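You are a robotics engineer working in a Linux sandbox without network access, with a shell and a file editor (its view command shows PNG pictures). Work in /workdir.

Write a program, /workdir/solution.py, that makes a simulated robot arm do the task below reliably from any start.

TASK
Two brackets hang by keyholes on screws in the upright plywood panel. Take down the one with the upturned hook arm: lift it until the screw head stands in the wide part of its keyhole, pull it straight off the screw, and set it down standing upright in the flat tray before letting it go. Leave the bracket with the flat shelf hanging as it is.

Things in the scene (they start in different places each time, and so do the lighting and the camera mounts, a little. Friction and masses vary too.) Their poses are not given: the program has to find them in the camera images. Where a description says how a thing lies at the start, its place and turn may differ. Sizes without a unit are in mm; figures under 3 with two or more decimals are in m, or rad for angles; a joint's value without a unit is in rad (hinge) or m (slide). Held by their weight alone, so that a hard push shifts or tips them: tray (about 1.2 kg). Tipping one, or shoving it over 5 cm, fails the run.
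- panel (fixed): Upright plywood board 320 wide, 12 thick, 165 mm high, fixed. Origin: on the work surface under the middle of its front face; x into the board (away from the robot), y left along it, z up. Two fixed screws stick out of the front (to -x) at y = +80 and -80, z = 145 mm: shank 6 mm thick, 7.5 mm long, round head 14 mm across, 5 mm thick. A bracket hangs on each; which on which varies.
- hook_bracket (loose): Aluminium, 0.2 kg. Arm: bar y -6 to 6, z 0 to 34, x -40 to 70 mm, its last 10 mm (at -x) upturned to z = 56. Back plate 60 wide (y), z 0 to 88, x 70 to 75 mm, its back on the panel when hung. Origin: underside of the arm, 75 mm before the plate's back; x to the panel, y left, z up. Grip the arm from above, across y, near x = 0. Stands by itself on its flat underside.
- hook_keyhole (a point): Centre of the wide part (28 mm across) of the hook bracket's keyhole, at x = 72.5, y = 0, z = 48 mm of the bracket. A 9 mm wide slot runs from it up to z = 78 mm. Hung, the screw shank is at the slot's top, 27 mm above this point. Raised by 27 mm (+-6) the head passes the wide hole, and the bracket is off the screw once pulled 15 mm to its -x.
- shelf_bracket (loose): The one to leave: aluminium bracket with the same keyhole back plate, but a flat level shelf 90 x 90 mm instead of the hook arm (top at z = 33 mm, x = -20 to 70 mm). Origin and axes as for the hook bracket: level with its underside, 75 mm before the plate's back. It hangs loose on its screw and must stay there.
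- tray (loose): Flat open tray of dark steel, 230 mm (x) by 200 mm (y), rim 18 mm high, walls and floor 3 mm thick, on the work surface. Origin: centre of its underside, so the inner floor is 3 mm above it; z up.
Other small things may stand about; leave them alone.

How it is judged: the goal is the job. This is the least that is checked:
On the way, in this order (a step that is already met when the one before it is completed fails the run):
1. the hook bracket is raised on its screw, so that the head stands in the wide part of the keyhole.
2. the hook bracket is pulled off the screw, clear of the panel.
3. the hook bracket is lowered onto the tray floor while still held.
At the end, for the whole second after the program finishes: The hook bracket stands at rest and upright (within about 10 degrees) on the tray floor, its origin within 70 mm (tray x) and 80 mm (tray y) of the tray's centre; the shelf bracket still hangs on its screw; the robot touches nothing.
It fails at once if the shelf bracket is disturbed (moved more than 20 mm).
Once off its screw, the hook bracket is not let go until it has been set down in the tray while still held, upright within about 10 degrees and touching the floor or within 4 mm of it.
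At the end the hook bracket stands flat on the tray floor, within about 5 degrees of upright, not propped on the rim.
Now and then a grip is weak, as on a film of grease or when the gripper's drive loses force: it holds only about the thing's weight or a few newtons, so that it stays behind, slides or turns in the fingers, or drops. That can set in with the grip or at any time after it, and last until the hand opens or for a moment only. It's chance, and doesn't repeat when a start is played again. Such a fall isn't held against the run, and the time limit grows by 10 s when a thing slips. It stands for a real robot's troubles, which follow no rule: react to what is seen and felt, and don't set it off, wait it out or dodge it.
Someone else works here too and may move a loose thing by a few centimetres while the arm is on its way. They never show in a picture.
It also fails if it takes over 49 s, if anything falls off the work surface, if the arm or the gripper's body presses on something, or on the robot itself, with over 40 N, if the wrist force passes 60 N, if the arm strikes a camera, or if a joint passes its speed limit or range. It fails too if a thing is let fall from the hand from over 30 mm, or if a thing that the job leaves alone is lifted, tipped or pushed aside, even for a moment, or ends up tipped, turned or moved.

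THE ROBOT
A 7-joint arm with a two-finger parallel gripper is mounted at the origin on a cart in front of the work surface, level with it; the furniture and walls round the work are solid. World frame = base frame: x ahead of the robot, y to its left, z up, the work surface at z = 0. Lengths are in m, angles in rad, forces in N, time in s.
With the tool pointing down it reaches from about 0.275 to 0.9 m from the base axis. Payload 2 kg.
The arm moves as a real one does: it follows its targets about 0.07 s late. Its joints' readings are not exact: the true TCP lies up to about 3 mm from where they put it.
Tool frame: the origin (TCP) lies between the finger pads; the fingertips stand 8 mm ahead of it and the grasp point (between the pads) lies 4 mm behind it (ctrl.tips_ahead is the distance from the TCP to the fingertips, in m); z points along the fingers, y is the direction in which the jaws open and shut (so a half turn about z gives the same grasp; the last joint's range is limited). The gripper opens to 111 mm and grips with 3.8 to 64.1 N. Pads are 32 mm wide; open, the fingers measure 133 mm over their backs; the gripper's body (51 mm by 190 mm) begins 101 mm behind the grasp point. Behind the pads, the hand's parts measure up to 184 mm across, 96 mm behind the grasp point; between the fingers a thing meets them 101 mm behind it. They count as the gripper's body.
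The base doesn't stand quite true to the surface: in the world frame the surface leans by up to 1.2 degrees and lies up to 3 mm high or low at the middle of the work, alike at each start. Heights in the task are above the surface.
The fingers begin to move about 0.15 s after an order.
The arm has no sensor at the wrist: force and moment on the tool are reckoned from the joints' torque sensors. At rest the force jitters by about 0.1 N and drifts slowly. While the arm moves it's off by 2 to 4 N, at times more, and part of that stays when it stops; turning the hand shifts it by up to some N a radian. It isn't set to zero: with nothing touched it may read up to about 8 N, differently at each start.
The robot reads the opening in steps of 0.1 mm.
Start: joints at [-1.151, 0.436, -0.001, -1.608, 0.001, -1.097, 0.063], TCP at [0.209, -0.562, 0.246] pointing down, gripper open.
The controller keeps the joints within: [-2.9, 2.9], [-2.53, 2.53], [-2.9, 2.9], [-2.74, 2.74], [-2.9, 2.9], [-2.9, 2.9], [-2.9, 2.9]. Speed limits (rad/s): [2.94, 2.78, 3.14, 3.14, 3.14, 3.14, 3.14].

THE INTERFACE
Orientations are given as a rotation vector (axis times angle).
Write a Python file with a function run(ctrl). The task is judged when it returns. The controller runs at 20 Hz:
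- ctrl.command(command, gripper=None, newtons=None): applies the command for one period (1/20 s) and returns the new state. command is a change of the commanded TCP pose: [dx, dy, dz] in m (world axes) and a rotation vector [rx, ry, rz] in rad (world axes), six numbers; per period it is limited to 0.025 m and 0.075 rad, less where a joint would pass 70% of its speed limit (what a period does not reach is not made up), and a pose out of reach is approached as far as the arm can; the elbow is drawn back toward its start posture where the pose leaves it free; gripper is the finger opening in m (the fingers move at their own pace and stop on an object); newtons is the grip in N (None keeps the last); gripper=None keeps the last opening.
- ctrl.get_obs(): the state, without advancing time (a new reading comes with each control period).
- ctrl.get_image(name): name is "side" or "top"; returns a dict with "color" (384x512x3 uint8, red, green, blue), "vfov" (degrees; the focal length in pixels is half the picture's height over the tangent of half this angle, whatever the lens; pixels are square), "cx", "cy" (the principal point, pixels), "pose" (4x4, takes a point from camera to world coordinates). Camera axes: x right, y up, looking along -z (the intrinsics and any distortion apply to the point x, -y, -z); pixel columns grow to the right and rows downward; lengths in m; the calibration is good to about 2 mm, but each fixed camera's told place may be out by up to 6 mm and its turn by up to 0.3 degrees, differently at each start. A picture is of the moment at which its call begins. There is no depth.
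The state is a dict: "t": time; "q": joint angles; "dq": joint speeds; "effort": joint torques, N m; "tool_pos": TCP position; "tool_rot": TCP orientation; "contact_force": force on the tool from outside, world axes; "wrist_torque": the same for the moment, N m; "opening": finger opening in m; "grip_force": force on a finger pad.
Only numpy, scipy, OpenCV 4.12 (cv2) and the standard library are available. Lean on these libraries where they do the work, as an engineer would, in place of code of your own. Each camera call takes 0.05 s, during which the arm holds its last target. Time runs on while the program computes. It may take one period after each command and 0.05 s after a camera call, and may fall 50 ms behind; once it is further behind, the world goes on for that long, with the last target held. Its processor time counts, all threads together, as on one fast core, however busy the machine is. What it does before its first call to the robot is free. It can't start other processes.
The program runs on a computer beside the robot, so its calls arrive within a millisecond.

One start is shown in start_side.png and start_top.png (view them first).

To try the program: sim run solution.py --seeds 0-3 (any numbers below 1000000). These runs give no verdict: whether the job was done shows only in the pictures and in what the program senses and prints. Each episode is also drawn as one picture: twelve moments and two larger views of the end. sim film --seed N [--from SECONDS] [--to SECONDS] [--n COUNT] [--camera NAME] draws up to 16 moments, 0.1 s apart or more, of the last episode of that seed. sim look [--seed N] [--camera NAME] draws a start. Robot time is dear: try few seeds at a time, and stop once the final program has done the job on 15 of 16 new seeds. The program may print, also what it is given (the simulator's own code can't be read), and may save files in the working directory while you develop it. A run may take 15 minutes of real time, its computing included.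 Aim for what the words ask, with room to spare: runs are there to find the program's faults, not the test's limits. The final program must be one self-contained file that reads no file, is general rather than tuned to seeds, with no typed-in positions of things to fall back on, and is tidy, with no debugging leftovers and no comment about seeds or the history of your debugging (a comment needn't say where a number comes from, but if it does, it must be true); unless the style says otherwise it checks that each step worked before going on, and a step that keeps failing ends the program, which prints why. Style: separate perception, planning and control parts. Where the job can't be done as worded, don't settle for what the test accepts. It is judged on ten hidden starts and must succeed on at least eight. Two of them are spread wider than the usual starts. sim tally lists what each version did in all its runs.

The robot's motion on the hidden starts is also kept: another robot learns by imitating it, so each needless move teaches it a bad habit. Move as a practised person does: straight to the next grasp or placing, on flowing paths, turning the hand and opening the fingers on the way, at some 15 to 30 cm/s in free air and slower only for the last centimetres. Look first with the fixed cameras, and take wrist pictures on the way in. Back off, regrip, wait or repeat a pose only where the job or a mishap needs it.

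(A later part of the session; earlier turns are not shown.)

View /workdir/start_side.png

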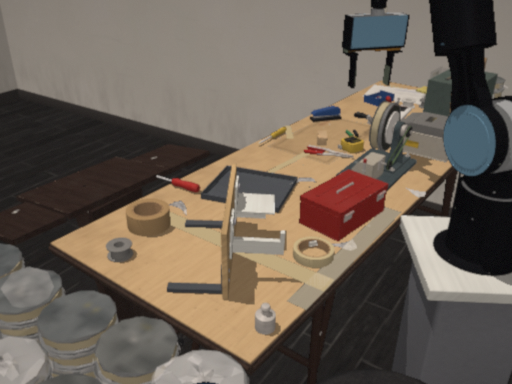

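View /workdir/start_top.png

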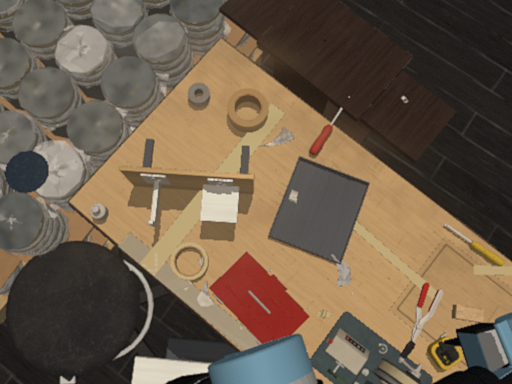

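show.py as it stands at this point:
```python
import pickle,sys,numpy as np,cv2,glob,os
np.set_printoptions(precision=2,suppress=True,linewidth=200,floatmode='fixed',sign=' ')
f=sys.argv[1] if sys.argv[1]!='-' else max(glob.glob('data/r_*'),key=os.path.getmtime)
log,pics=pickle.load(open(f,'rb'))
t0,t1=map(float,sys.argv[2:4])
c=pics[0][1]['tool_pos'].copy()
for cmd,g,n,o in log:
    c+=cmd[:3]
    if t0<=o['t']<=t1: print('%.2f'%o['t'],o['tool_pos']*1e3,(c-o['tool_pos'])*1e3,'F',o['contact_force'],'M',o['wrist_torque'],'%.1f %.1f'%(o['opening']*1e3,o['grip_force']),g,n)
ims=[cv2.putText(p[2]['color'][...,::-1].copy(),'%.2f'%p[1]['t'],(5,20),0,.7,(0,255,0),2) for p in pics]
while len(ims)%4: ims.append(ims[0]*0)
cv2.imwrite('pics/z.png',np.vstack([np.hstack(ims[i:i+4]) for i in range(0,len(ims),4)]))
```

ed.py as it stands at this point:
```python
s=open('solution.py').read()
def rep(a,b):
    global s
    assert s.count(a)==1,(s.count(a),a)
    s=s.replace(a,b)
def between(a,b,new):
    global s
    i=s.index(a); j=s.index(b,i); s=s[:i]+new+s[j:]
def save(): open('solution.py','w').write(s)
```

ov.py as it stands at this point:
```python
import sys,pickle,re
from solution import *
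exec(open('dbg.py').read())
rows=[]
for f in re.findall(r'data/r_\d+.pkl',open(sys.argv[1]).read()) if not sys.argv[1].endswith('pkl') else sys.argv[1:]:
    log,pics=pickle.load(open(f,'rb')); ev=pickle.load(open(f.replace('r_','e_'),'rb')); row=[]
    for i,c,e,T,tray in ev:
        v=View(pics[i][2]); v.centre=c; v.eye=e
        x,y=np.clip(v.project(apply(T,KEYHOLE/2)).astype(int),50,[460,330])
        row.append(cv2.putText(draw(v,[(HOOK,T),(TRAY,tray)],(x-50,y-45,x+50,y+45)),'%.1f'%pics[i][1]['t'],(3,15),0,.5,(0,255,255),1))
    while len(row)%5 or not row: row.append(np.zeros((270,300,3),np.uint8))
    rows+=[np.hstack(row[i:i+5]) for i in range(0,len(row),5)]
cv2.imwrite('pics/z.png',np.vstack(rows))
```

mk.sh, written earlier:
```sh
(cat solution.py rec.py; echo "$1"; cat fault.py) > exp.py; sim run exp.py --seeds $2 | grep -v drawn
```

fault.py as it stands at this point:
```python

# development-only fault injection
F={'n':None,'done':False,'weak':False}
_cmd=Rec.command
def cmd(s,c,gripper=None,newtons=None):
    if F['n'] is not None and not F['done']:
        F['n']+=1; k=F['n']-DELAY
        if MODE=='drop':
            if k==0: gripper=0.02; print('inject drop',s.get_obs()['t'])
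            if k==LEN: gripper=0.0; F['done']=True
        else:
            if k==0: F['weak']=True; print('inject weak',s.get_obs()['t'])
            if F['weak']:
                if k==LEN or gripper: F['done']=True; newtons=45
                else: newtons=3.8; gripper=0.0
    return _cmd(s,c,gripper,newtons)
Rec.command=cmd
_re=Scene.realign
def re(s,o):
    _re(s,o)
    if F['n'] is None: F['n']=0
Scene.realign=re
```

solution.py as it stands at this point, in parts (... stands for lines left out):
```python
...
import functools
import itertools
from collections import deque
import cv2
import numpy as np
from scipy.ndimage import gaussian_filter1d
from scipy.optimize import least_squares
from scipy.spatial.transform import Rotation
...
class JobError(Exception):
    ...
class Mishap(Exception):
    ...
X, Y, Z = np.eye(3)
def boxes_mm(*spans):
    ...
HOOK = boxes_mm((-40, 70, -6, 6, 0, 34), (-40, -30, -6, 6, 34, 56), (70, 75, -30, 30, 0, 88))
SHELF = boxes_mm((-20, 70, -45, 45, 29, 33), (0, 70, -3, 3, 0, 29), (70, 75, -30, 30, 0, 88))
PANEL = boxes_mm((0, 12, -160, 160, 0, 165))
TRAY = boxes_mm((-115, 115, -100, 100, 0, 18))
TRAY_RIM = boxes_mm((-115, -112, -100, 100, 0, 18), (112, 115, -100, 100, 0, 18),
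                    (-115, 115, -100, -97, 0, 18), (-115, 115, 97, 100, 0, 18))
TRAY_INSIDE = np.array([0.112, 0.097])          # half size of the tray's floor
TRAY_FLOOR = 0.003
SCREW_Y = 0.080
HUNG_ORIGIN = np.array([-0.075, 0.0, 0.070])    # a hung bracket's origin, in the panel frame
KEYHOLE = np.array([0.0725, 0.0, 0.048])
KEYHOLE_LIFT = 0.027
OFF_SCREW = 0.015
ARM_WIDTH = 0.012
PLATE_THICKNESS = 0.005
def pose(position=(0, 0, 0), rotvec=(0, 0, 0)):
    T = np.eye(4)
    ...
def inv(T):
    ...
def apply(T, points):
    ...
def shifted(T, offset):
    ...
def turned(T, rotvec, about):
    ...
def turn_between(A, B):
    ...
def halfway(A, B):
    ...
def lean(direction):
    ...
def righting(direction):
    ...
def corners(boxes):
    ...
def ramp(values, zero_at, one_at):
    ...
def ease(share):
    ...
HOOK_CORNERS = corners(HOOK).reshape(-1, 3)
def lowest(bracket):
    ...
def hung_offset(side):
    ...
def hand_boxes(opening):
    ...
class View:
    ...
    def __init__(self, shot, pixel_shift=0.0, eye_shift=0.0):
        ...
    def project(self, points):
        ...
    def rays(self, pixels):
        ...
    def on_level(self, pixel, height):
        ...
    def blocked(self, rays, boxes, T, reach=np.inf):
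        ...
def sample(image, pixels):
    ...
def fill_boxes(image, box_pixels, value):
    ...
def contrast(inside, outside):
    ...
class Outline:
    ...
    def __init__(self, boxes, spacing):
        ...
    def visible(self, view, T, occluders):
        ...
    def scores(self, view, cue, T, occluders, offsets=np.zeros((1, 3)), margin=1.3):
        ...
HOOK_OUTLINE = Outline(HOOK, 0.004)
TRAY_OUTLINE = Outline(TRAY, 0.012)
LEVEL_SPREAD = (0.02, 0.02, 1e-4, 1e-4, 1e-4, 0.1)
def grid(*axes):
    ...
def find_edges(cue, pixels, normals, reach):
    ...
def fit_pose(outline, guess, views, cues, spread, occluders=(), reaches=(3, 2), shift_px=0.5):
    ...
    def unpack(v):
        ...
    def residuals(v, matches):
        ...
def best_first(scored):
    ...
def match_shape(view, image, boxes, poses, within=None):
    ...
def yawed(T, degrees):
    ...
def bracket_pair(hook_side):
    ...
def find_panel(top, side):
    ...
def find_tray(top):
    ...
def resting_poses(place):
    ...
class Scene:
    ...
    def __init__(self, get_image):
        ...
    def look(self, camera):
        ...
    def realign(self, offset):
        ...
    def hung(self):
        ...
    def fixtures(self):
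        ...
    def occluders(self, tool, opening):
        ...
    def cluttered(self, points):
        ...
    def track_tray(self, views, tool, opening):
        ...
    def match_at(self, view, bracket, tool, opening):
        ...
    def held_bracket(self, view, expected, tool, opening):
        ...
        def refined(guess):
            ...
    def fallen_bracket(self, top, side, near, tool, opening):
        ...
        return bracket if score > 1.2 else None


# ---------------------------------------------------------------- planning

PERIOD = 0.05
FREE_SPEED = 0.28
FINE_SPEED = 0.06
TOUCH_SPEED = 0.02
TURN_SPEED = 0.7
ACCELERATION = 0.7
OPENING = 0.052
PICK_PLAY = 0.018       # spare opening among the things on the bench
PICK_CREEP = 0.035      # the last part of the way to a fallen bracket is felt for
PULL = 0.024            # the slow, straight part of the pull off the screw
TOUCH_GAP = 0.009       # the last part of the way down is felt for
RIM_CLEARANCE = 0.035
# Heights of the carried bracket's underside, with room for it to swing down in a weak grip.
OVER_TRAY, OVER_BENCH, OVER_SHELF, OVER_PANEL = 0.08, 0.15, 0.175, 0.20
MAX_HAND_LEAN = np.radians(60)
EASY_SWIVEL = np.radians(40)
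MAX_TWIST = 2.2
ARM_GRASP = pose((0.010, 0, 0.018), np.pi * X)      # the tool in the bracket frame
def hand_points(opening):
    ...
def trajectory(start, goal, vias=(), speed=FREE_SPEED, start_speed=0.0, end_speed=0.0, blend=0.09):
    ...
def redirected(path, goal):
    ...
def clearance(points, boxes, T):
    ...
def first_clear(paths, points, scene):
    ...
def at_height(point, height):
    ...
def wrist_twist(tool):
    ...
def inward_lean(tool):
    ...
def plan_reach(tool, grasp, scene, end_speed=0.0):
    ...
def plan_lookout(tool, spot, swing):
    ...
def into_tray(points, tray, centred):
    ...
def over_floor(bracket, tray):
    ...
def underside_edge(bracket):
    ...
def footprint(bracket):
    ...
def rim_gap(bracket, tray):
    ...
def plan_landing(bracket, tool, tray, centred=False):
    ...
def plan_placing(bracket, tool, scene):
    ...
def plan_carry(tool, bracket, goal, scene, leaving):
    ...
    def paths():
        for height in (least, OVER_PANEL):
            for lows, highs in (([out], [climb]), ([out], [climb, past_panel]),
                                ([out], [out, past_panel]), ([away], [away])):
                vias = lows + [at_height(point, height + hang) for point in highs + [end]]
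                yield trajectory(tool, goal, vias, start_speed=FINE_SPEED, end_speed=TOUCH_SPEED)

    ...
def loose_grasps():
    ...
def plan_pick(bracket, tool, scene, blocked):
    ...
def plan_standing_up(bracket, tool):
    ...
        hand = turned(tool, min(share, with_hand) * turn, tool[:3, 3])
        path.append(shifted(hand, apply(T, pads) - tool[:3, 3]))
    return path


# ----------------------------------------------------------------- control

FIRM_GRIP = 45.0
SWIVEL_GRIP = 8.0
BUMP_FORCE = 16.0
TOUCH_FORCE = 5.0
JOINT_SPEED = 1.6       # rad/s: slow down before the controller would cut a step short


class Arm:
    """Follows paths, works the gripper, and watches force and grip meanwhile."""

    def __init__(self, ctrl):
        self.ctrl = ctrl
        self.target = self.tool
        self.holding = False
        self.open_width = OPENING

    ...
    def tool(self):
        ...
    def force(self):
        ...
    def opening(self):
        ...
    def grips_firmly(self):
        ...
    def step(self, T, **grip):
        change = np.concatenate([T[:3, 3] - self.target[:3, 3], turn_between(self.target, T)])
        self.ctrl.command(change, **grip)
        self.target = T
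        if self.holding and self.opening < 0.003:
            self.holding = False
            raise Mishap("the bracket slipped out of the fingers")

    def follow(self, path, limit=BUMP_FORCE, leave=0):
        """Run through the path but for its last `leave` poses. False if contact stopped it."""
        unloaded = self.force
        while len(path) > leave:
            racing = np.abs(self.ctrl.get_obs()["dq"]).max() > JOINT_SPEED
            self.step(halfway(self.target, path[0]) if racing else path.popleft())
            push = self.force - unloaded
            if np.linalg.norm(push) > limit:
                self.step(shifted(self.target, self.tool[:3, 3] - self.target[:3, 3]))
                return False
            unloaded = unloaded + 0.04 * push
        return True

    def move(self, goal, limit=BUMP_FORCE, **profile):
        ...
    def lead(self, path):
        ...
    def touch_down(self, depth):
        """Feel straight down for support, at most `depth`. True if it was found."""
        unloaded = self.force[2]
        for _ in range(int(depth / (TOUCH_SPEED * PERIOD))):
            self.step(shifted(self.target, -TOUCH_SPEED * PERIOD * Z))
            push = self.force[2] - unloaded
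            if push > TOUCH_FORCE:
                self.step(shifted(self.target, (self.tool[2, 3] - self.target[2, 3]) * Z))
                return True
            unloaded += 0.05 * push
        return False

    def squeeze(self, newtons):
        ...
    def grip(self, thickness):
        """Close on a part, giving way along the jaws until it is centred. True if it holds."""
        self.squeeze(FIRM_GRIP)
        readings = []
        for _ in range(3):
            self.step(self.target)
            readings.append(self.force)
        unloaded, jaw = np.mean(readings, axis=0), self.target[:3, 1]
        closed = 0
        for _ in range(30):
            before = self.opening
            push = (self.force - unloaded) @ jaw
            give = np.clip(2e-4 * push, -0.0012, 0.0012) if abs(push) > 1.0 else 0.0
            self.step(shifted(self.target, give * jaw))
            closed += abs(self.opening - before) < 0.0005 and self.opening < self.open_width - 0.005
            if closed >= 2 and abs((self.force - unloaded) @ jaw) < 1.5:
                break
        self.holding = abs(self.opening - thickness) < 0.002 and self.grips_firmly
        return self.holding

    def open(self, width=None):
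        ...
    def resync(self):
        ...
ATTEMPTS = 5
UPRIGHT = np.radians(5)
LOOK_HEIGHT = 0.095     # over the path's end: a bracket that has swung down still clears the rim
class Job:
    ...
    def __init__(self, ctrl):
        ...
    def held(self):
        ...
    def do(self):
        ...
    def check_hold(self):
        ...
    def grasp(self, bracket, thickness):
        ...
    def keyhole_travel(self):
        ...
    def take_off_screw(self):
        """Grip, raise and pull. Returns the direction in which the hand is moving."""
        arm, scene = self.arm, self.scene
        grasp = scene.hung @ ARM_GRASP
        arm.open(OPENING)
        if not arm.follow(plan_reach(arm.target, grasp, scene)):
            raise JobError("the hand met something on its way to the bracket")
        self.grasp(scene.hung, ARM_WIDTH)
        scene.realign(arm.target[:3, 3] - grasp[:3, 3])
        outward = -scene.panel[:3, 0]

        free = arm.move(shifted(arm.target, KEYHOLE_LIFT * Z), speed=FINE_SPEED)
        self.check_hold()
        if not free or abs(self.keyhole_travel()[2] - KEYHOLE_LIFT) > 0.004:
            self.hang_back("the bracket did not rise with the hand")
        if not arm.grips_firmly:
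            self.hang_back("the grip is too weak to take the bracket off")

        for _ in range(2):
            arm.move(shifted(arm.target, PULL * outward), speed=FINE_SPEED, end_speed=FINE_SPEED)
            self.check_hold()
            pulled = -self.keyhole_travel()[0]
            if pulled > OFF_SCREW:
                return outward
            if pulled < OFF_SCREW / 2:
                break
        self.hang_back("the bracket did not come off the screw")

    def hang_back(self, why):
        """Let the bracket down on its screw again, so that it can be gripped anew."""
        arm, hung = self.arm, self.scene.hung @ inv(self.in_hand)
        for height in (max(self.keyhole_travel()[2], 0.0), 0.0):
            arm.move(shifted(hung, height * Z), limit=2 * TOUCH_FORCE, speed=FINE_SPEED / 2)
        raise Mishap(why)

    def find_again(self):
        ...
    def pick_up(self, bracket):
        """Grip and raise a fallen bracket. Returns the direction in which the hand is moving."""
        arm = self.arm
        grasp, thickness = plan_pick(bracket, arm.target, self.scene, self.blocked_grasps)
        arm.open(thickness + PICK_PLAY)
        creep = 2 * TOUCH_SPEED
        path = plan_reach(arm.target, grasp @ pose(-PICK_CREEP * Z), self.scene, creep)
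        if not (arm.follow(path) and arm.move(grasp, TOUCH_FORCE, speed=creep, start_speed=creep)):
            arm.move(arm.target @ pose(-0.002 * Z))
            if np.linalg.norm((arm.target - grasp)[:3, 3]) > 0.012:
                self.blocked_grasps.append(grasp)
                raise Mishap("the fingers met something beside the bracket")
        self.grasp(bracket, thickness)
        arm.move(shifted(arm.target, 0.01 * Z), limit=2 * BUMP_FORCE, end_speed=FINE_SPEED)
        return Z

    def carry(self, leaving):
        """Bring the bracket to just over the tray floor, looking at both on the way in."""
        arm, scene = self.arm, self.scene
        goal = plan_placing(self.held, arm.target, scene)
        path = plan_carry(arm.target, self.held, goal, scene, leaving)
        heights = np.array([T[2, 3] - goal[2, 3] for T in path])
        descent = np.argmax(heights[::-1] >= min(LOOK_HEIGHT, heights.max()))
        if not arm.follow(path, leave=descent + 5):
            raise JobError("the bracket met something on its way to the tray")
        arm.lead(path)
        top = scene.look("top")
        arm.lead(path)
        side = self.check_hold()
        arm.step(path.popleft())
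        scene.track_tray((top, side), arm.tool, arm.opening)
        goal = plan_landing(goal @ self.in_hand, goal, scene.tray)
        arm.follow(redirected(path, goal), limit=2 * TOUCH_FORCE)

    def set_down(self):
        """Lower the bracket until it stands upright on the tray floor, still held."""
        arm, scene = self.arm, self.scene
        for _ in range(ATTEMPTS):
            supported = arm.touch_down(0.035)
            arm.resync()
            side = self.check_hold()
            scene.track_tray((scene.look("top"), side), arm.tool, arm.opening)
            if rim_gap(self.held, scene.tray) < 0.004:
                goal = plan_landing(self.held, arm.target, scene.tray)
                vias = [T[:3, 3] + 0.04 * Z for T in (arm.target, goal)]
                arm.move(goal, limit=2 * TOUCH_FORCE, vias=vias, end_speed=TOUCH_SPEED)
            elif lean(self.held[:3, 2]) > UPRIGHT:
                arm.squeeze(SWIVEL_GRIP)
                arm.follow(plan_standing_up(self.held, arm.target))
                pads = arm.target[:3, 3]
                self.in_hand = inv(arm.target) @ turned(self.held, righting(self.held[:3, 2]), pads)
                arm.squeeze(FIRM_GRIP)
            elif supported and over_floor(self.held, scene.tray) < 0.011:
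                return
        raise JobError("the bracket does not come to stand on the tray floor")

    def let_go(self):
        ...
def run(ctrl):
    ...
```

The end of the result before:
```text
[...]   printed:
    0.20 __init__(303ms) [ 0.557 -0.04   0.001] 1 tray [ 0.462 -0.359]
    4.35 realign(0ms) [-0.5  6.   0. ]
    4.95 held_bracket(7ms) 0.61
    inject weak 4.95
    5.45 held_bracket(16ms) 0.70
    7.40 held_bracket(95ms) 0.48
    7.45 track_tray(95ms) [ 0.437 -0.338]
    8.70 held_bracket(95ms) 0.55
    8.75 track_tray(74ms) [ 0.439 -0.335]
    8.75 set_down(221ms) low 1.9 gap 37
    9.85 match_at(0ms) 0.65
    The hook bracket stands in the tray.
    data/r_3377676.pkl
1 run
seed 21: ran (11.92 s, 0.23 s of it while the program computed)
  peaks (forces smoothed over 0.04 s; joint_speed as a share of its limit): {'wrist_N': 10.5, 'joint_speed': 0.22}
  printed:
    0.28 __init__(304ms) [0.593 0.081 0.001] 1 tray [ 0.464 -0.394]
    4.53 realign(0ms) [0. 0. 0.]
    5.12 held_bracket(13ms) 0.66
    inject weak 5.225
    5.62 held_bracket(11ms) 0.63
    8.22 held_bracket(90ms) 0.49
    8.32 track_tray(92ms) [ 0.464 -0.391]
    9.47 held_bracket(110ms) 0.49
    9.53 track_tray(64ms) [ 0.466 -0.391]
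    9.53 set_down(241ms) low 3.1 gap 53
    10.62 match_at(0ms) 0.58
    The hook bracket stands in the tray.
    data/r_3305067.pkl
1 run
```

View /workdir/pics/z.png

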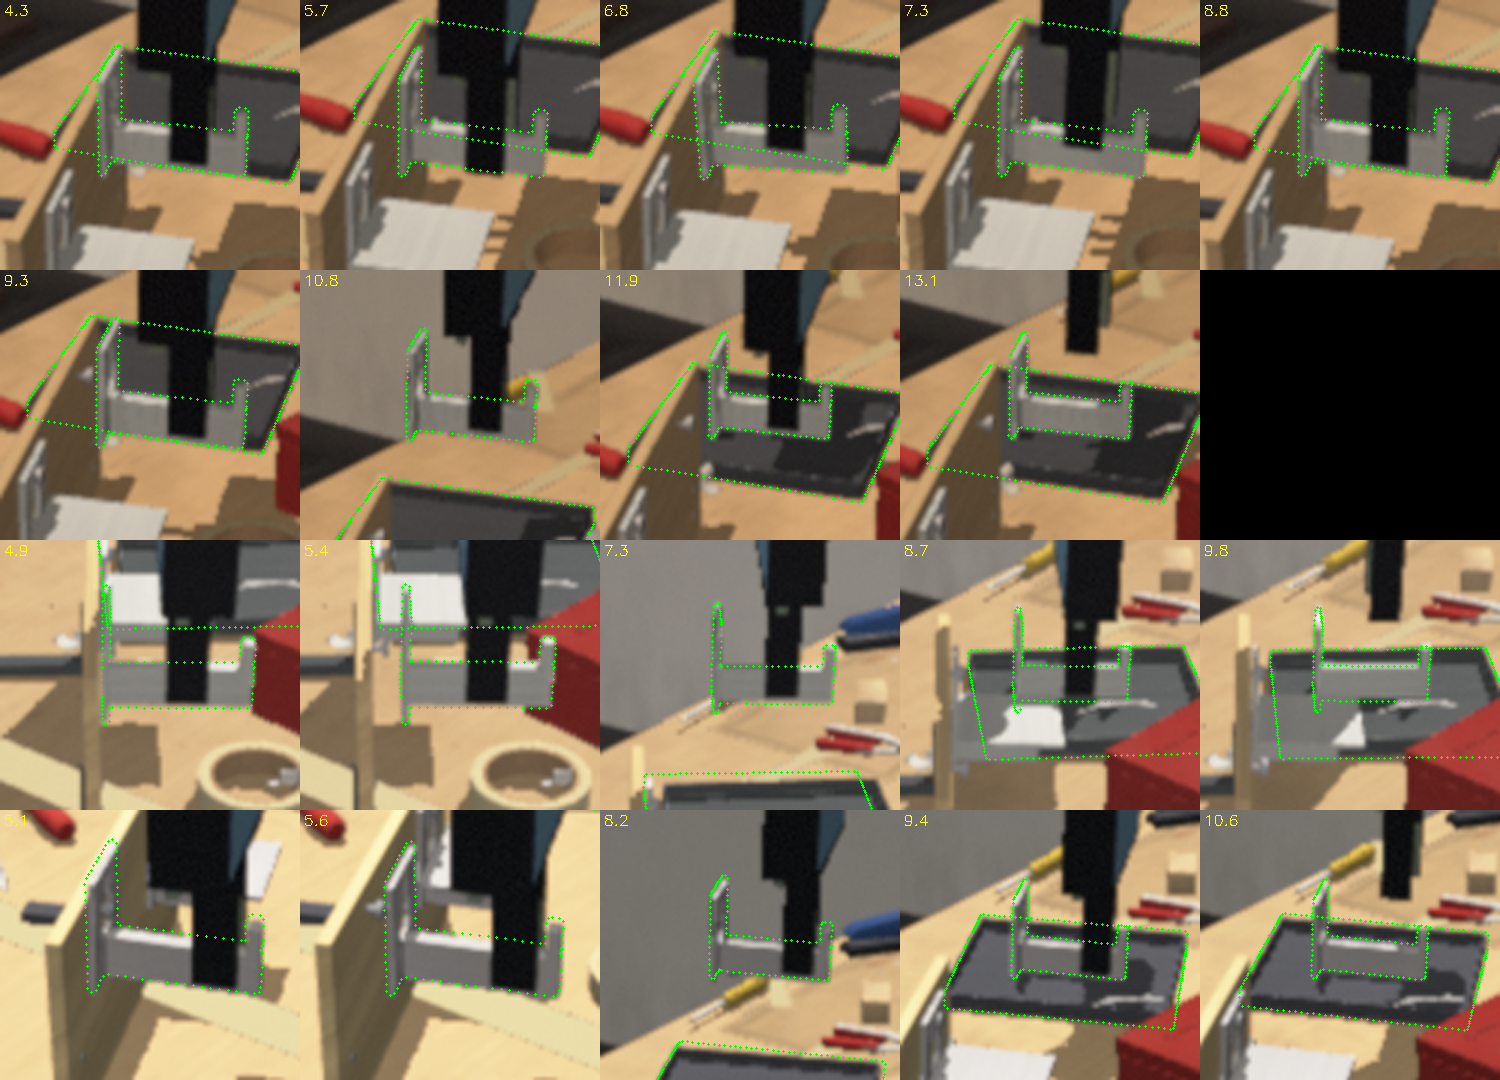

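```bash
cd /workdir; sim film --seed 18 --from 4.6 --to 5.13 --n 6 --camera side > f.log; python3 - <<'E'
import cv2,re,numpy as np
im=cv2.imread(re.search(r'/workdir.*png',open('f.log').read())[0])
t=[im[r*300+125:r*300+215,c*400+155:c*400+275] for r in (0,1) for c in (0,1,2)]
cv2.imwrite('pics/f.png',cv2.resize(np.vstack([np.hstack(t[:3]),np.hstack(t[3:])]),None,fx=4,fy=4,interpolation=2))
E
python3 show.py data/r_3278884.pkl 4.3 7.4 | cut -c1-85,108-
```

View /workdir/pics/f.png

```text
4.30 [523.01 -48.00 116.06] [-0.18  0.54  0.79] F [ 2.77 -1.65 -3.40] M [ 0.62  0.54 8
4.40 [523.54 -47.91 118.22] [-0.70  0.46 -1.38] F [ 3.46 -1.69 -3.34] M [ 0.53  0.56 8
4.45 [523.36 -47.66 118.09] [-0.52  0.21 -2.10] F [ 3.26 -1.59 -3.11] M [ 0.58  0.53 8
4.50 [522.88 -47.58 117.48] [-0.04  0.13 -2.97] F [ 2.66 -1.52 -2.88] M [ 0.52  0.60 8
4.55 [522.86 -47.68 116.25] [-0.02  0.23 -3.23] F [ 2.91 -1.54 -2.82] M [ 0.42  0.62 8
4.60 [523.17 -47.76 114.53] [-0.34  0.31 -3.00] F [ 2.71 -1.73 -2.54] M [ 0.43  0.56 8
4.65 [523.36 -47.74 112.62] [-0.52  0.28 -2.58] F [ 2.24 -1.69 -2.97] M [ 0.45  0.44 8
4.70 [523.37 -47.63 110.71] [-0.53  0.18 -2.15] F [ 1.88 -2.03 -3.14] M [ 0.53  0.36 8
4.75 [523.21 -47.52 108.88] [-0.38  0.07 -1.81] F [ 1.86 -1.77 -2.97] M [ 0.53  0.37 8
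4.80 [523.30 -47.32 107.27] [-0.46 -0.13 -1.70] F [ 2.30 -0.76 -1.85] M [ 0.86  0.27 8
4.85 [523.37 -47.07 105.80] [-0.53 -0.39 -1.71] F [ 2.87 -0.21 -3.03] M [ 0.91  0.35 8
4.90 [523.22 -46.95 104.34] [-0.38 -0.50 -1.74] F [ 2.72 -0.08 -3.09] M [ 0.86  0.36 8
4.95 [523.05 -46.99 102.88] [-0.21 -0.46 -1.77] F [ 2.39  0.13 -3.07] M [ 0.84  0.33 8
5.00 [522.96 -47.10 101.42] [-0.12 -0.35 -1.80] F [ 2.25  0.19 -3.11] M [ 0.84  0.31 8
5.05 [522.93 -47.20  99.95] [-0.09 -0.25 -1.82] F [ 2.22  0.43 -3.32] M [ 0.82  0.28 8
5.10 [522.91 -47.27  98.48] [-0.08 -0.18 -1.83] F [ 2.06  1.06 -2.83] M [ 0.65  0.29 8
5.15 [522.90 -47.32  96.98] [-0.06 -0.13 -1.83] F [ 1.93  0.84 -3.12] M [ 0.73  0.21 8
5.20 [522.88 -47.36  95.49] [-0.04 -0.09 -1.82] F [ 1.81  0.66 -2.98] M [ 0.76  0.25 8
5.25 [522.86 -47.39  93.98] [-0.02 -0.06 -1.81] F [ 1.86  0.41 -3.31] M [ 0.84  0.18 8
5.30 [522.93 -47.44  92.51] [-0.09 -0.01 -1.82] F [ 1.92  0.33 -2.33] M [ 0.76 -0.07 8
5.35 [523.26 -47.66  91.20] [-0.43  0.21 -1.36] F [ 1.54 -1.10  2.97] M [ 0.41  0.05 8
5.40 [523.33 -47.70  90.64] [-0.50  0.24 -0.80] F [-2.77  3.64 29.24] M [ 1.32  0.60  45
5.45 [523.33 -47.61  90.67] [-0.49  0.15 -0.83] F [-2.76  2.82 19.55] M [ 1.15  0.64 None
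5.50 [523.32 -47.54  90.74] [-0.48  0.08 -0.90] F [-0.65  2.21 14.11] M [ 1.05  0.25 None
5.55 [523.18 -47.64  90.55] [-0.34  0.19 -0.71] F [ 1.64 -1.00 -0.99] M [ 0.55  0.02 one
5.60 [522.83 -47.88  90.23] [ 0.01  0.43 -0.39] F [ 1.44 -1.25 -1.21] M [ 0.47  0.09 one
5.65 [522.40 -48.01  89.87] [ 0.44  0.56 -0.03] F [ 1.72 -1.34 -1.29] M [ 0.49  0.21 one
5.75 [521.87 -47.92  89.39] [ 0.97  0.47  0.45] F [ 1.45 -1.00 -1.21] M [ 0.40  0.25 45.0
5.80 [521.97 -47.73  89.38] [ 0.87  0.27  0.46] F [ 1.63 -1.03 -1.24] M [ 0.41  0.23 one
5.85 [522.23 -47.64  89.50] [ 0.61  0.19  0.34] F [ 1.49 -0.61 -1.27] M [ 0.36  0.19 .0
5.90 [522.48 -47.66  89.64] [ 0.35  0.21  0.20] F [ 1.46 -0.83 -1.31] M [ 0.36  0.19 one
5.95 [522.66 -47.70  89.75] [ 0.18  0.25  0.10] F [ 1.52 -0.72 -1.31] M [ 0.37  0.20 one
6.00 [522.78 -47.68  89.80] [ 0.06  0.23  0.04] F [ 1.71 -0.77 -1.15] M [ 0.36  0.23 one
6.05 [522.85 -47.62  89.82] [-0.02  0.17  0.02] F [ 1.66 -0.49 -1.08] M [ 0.32  0.22 one
6.10 [522.92 -47.55  89.82] [-0.08  0.10  0.02] F [ 1.57 -0.48 -1.29] M [ 0.31  0.17 one
6.15 [522.92 -47.27  89.81] [-0.08 -0.19  0.03] F [ 1.20  3.37  0.50] M [ 0.90  0.25 None
6.20 [522.93 -46.92  89.84] [ 0.02  0.27  0.01] F [ 0.97  0.92  0.02] M [ 0.51  0.34 None
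6.25 [522.93 -46.77  89.87] [ 0.06  0.44 -0.03] F [ 1.21 -0.55 -0.55] M [ 0.30  0.32 None
6.30 [522.92 -46.65  89.91] [ 0.08  0.32  0.76] F [ 1.59 -1.19 -1.61] M [ 0.17  0.25 None
6.35 [522.89 -46.49  90.16] [ 0.11  0.16  2.96] F [ 3.30 -0.93 -4.32] M [ 0.27 -0.02 None
6.40 [522.83 -46.34  91.09] [ 0.16  0.01  4.95] F [ 4.16 -1.25 -5.23] M [ 0.40 -0.18 None
6.45 [522.74 -46.26  93.28] [ 0.25 -0.07  5.68] F [ 4.51 -1.21 -5.12] M [ 0.44 -0.06 None
6.50 [522.64 -46.28  96.42] [ 0.35 -0.05  5.46] F [ 3.99 -1.32 -5.10] M [ 0.52 -0.05 None
6.55 [522.68 -46.35 100.02] [ 0.31  0.02  4.78] F [ 3.34 -1.11 -4.91] M [ 0.59  0.08 None
6.60 [522.70 -46.42 103.67] [ 0.30  0.09  4.06] F [ 3.05 -0.55 -4.84] M [ 0.50  0.12 None
6.65 [522.69 -46.45 107.13] [ 0.31  0.12  3.52] F [ 2.77 -0.96 -4.59] M [ 0.57  0.22 None
6.70 [522.62 -46.46 110.34] [ 0.37  0.13  3.23] F [ 1.94 -1.23 -4.44] M [ 0.62  0.25 None
6.75 [522.59 -46.42 113.33] [ 0.40  0.09  2.68] F [ 1.58  1.23 -3.14] M [ 0.98  0.22 None
6.80 [522.93 -46.12 115.96] [ 0.06 -0.22  0.89] F [ 1.40 -0.01 -3.07] M [ 0.70  0.09 None
6.90 [523.68 -46.44 118.24] [-0.31  0.05 -2.07] F [ 1.79 -0.89 -1.92] M [ 0.59  0.21 ne
6.95 [524.68 -46.64 117.71] [-0.62  0.14 -2.77] F [ 2.42 -0.91 -1.62] M [ 0.64  0.18 ne
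7.00 [526.28 -46.98 115.83] [-2.22  0.49 -0.89] F [ 3.33 -1.40 -3.48] M [ 0.76  0.02 5.0
7.05 [524.21 -47.04 114.77] [-0.15  0.55  0.17] F [ 2.17 -1.38 -3.56] M [ 0.77  0.38 ne
7.10 [522.61 -46.76 114.85] [ 1.45  0.27  0.10] F [ 2.26 -1.34 -2.52] M [ 0.66  0.54 ne
7.15 [522.93 -46.45 115.11] [ 1.14 -0.04 -0.17] F [ 2.63 -1.33 -2.55] M [ 0.71  0.43 ne
7.20 [523.46 -46.23 115.37] [ 0.61 -0.26 -0.43] F [ 2.62 -1.40 -2.65] M [ 0.75  0.31 one
7.25 [523.84 -46.23 115.60] [ 0.22 -0.26 -0.66] F [ 2.69 -1.48 -2.43] M [ 0.74  0.34 one
7.30 [524.03 -46.39 115.70] [ 0.04 -0.11 -0.76] F [ 2.71 -1.28 -2.64] M [ 0.70  0.32 one
7.40 [524.02 -46.68 115.50] [ 0.04  0.19 -0.56] F [ 2.52 -1.32 -2.62] M [ 0.70  0.32 45.0
```

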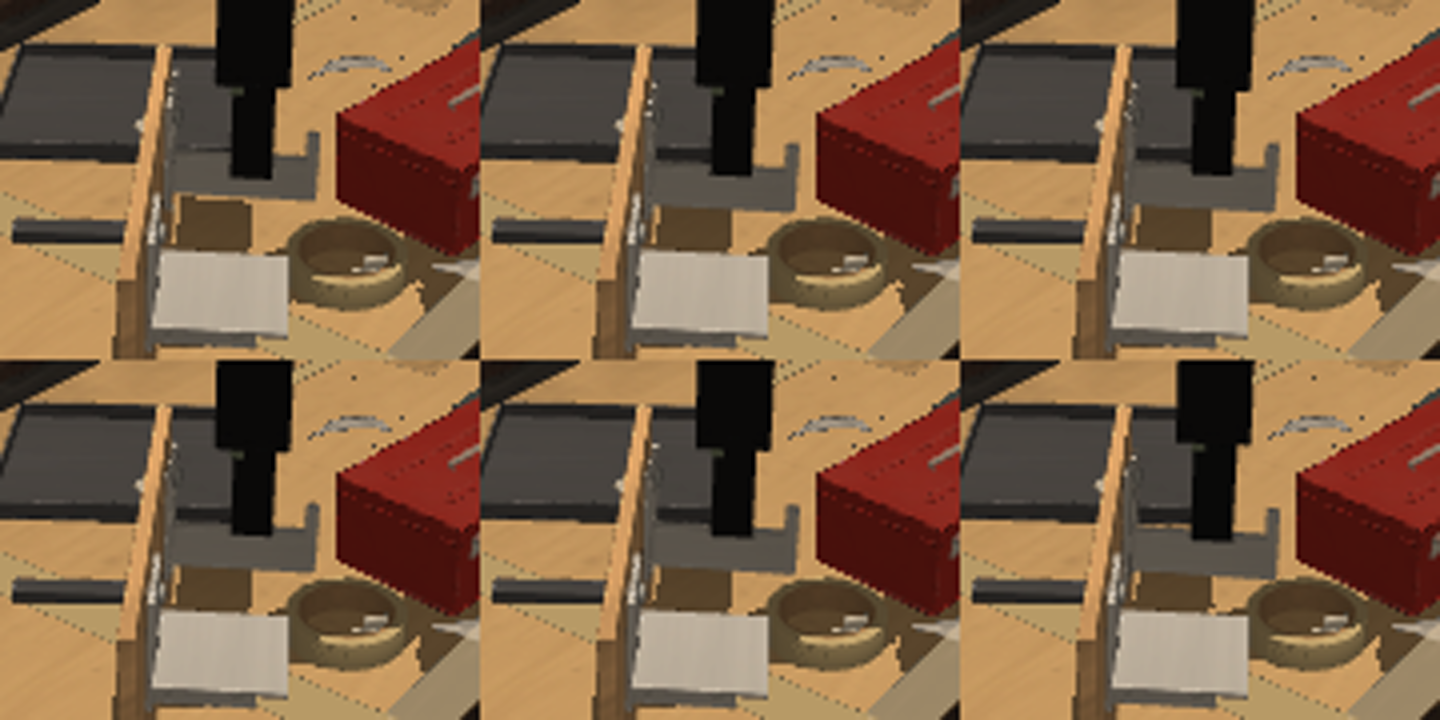

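```bash
cd /workdir; python3 - <<'E'
s=open('fault.py').read()
s=s.replace("    return _cmd(s,c,gripper,newtons)","""    o=_cmd(s,c,gripper,newtons)
    if globals().get('TR') and TR[0]<o['t']<TR[1]: print('%.2f'%o['t'],(o['tool_pos']*1e3).round(1),o['contact_force'].round(1),'%.1f %.1f'%(o['opening']*1e3,o['grip_force']),gripper)
    return o""")
open('fault.py','w').write(s)
E
sh mk.sh "MODE,DELAY,LEN='drop',9,2;TR=(4.3,5.6)" 18
```

```text
seed 18: stopped at 5.13 s: the force at the wrist passed 60 N (5.13 s, 0.08 s of it while the program computed)
  peaks (forces smoothed over 0.04 s; joint_speed as a share of its limit): {'wrist_N': 61.1, 'joint_speed': 0.21}
  printed:
    0.18 __init__(351ms) [0.56  0.106 0.   ] -1 tray [ 0.622 -0.244]
    3.98 realign(0ms) [0. 0. 0.]
    4.33 [496.1  25.4 102.2] [-1.1 -6.6 -1.6] 11.8 44.9 None
    4.38 [496.1  25.4 105.5] [-1.  -6.6 -1.9] 11.8 44.9 None
    inject drop 4.3833
    4.43 [496.   25.3 108.7] [-1.6 -6.1 -1.8] 11.8 44.9 0.02
    4.48 [495.7  25.3 111.6] [-1.7 -6.1 -2. ] 11.8 44.9 None
    4.53 [495.7  25.3 114.2] [-2.1 -6.2 -1.7] 11.8 44.9 0.0
    4.58 held_bracket(109ms) 0.59
    4.63 [496.7  25.3 116.5] [-1.3 -5.7 -0.5] 18.8 0.0 None
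    4.68 [496.6  25.5 116.4] [-1.3 -5.7 -0.4] 13.3 0.0 None
    4.73 [496.1  25.4 115.8] [-1.9 -6.  -0.4] 4.9 0.0 None
    4.78 [496.1  25.3 114.6] [-3.6 -5.   8.2] 1.7 4.3 None
    Trying again: the bracket slipped out of the fingers.
    4.83 [496.1  25.2 113.6] [-10.9  -2.5  46.5] 0.7 23.8 0.052
    4.88 [496.1  25.3 113.5] [-11.8  -3.   41.9] 0.5 21.2 None
    4.93 [496.1  25.4 113.6] [-10.4  -3.6  35.6] 0.5 18.0 None
    4.98 [496.   23.9 113.8] [ -8.1 -20.7  33.8] 6.6 17.2 None
    5.03 [495.9  20.8 114.2] [ -8.1 -27.4  39.4] 18.2 20.0 None
    5.08 [495.8  17.5 114.8] [ -9.4 -38.3  49.4] 31.6 24.7 None
1 run
```

```bash
cd /workdir; python3 - <<'E'
from ed import *
import ed
rep('''        if self.holding and self.opening < 0.003:
            self.holding = False
            raise''','''        if self.held_width and self.opening < self.held_width - 0.002:
            self.held_width = None
            self.recoil(-0.005 * T[:3, 2])
            raise''')
rep('''    def follow(self''','''    def recoil(self, offset):
        """Stop, at `offset` from where the hand is now."""
        self.step(shifted(self.target, (self.tool - self.target)[:3, 3] + offset))

    def follow(self''')
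rep("                self.step(shifted(self.target, self.tool[:3, 3] - self.target[:3, 3]))\n","                self.recoil(0.0015 * push / np.linalg.norm(push))\n")
rep("                self.step(shifted(self.target, (self.tool[2, 3] - self.target[2, 3]) * Z))\n","                self.recoil(0.0)\n")
rep('''        self.holding = abs(self.opening - thickness) < 0.002 and self.grips_firmly
        return self.holding
''','''        holds = abs(self.opening - thickness) < 0.002 and self.grips_firmly
        self.held_width = thickness if holds else None
        return holds
''')
ed.s=ed.s.replace("self.holding = False","self.held_width = None")
rep("            arm.move(arm.target @ pose(-0.002 * Z))\n","")
rep("FIRM_GRIP = 45.0","FIRM_GRIP = 35.0")
ed.s=ed.s.replace("SWIVEL_GRIP = 8.0","LIGHT_GRIP = 8.0        # lets the bracket slide or swivel before forces build up").replace("SWIVEL_GRIP","LIGHT_GRIP")
rep('''        for height in (max(self.keyhole_travel()[2], 0.0), 0.0):
            arm.move(shifted(hung, height * Z), limit=2 * TOUCH_FORCE, speed=FINE_SPEED / 2)
''','''        arm.squeeze(LIGHT_GRIP)
        for height in (max(self.keyhole_travel()[2], 0.002), 0.002):
            arm.move(shifted(hung, height * Z), SNAG_FORCE, speed=CREEP_SPEED)
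''')
rep("PULL * outward), speed=FINE_SPEED, end_speed=FINE_SPEED)","PULL * outward), SNAG_FORCE,\n                     speed=CREEP_SPEED, end_speed=CREEP_SPEED)")
rep("PULL = 0.024 ","PULL = 0.020 ")
rep("FINE_SPEED = 0.06\n","LIFT_SPEED = 0.06\nCREEP_SPEED = 0.04\n")
rep("KEYHOLE_LIFT * Z), speed=FINE_SPEED","KEYHOLE_LIFT * Z), speed=LIFT_SPEED")
rep("        creep = 2 * TOUCH_SPEED\n","")
rep("self.scene, creep)","self.scene, CREEP_SPEED)")
rep("arm.move(grasp, TOUCH_FORCE, speed=creep, start_speed=creep)):","arm.move(grasp, TOUCH_FORCE, speed=CREEP_SPEED,\n                                              start_speed=CREEP_SPEED)):")
rep("TOUCH_FORCE = 5.0","SNAG_FORCE = 9.0\nTOUCH_FORCE = 5.0")
ed.s=ed.s.replace("FINE_SPEED","CREEP_SPEED").replace("limit=2 * TOUCH_FORCE","SNAG_FORCE")
save()
E
(sh mk.sh "MODE,DELAY,LEN='drop',9,2" 18;sh mk.sh "MODE,DELAY,LEN='drop',12,1" 19; sh mk.sh "MODE,DELAY,LEN='drop',50,8" 16; sh mk.sh "MODE,DELAY,LEN='weak',20,500;ARM_GRASP[0,3]=-0.02" 15) > run.log; cat run.log; python3 ov.py run.log
```

View /workdir/pics/z.png

```text
seed 18: ran (12.86 s, 0.06 s of it while the program computed)
  peaks (forces smoothed over 0.04 s; joint_speed as a share of its limit): {'wrist_N': 10.85, 'joint_speed': 0.21}; upsets: ['tray was moved 35 mm at 8.7 s']
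  printed:
    0.16 __init__(245ms) [0.56  0.106 0.   ] -1 tray [ 0.622 -0.244]
    3.96 realign(0ms) [0. 0. 0.]
    inject drop 4.3583
    4.56 held_bracket(135ms) 0.60
    Trying again: the bracket slipped out of the fingers.
    5.16 match_at(0ms) 0.72
    6.11 realign(0ms) [0. 0. 0.]
    6.71 held_bracket(12ms) 0.56
    7.31 held_bracket(87ms) 0.54
    9.11 held_bracket(92ms) 0.45
    9.16 track_tray(94ms) [ 0.653 -0.219]
    10.41 held_bracket(84ms) 0.49
    10.46 track_tray(90ms) [ 0.653 -0.221]
    10.46 set_down(237ms) low 0.9 gap 35
    11.56 match_at(0ms) 0.56
    The hook bracket stands in the tray.
    data/r_3022318.pkl
1 run
seed 19: ran (14.39 s, 0.64 s of it while the program computed)
  peaks (forces smoothed over 0.04 s; joint_speed as a share of its limit): {'wrist_N': 24.38, 'joint_speed': 0.26}
  printed:
    0.17 __init__(256ms) [0.582 0.122 0.001] -1 tray [ 0.491 -0.301]
    3.97 realign(0ms) [0. 0. 0.]
    4.57 held_bracket(7ms) 0.87 SLIP [ 0.2 -0.  -3.3] [-0.1 -0.3 -0. ]
    inject drop 4.5667
    Trying again: the bracket slipped out of the fingers.
    5.32 match_at(1ms) -0.23
    8.17 match_at(0ms) -0.26
    8.17 track_tray(94ms) [ 0.492 -0.3  ]
    8.74 fallen_bracket(1097ms) pos [0.492 0.064 0.003] up [-0.008  0.027  1.   ] low 0.001
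    Stopped: the bracket met something on its way to the tray.
    data/r_3128026.pkl
1 run
seed 16: ran (22.71 s, 1.01 s of it while the program computed)
  peaks (forces smoothed over 0.04 s; joint_speed as a share of its limit): {'wrist_N': 10.06, 'joint_speed': 0.41}; upsets: ['tray was moved 20 mm at 6.4 s']
  printed:
    0.18 __init__(218ms) [0.673 0.025 0.001] -1 tray [ 0.526 -0.415]
    4.23 realign(0ms) [-0.5  4.3  0. ]
    4.83 held_bracket(8ms) 0.81
    5.43 held_bracket(11ms) 0.80
    inject drop 6.7833
    7.18 held_bracket(123ms) 0.30 SLIP [ 8.7  0.8 -5. ] [-3.  30.7 -0.2]
    7.28 track_tray(105ms) [ 0.543 -0.414]
    Trying again: the bracket slipped out of the fingers.
    8.03 match_at(0ms) -0.22
    11.03 match_at(0ms) -0.22
    11.03 track_tray(89ms) [ 0.544 -0.414]
    11.81 fallen_bracket(1289ms) pos [ 0.498 -0.41   0.016] up [ 0.207 -0.972  0.113] low 0.002
    18.81 held_bracket(8ms) 0.67 SLIP [-2.8 -2.5  1. ] [ 1.6 -1.6  0.3]
    18.91 track_tray(95ms) [ 0.544 -0.413]
    20.26 held_bracket(111ms) 0.47
    20.36 track_tray(109ms) [ 0.544 -0.414]
    20.36 set_down(289ms) low 2.2 gap 43
    21.41 match_at(0ms) 0.46
    The hook bracket stands in the tray.
    data/r_3052857.pkl
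1 run
seed 15: ran (15.99 s, 0.24 s of it while the program computed)
  peaks (forces smoothed over 0.04 s; joint_speed as a share of its limit): {'wrist_N': 56.19, 'joint_speed': 0.68}
  printed:
    0.19 __init__(294ms) [0.549 0.039 0.001] 1 tray [ 0.462 -0.405]
    4.24 realign(0ms) [-0.1 -0.5 -0. ]
    4.84 held_bracket(9ms) 0.73
    inject weak 5.2417
    5.44 held_bracket(111ms) 0.87 SLIP [-5.   0.9 -5.7] [ 1.9 10.1  0. ]
    8.04 held_bracket(91ms) 0.77 SLIP [-57.7  11.   -1.6] [ 19.6 103.1  -0.2]
    8.14 track_tray(113ms) [ 0.463 -0.404]
    9.64 held_bracket(117ms) 0.32
    9.74 track_tray(106ms) [ 0.462 -0.405]
    13.94 held_bracket(99ms) 0.43 SLIP [-3.   0.5  0.8] [-0.4 -2.2  0. ]
    14.04 track_tray(104ms) [ 0.464 -0.406]
    14.04 set_down(793ms) low -12.7 gap 13
    14.69 match_at(0ms) 0.36
    The hook bracket stands in the tray.
    data/r_3107605.pkl
1 run
```

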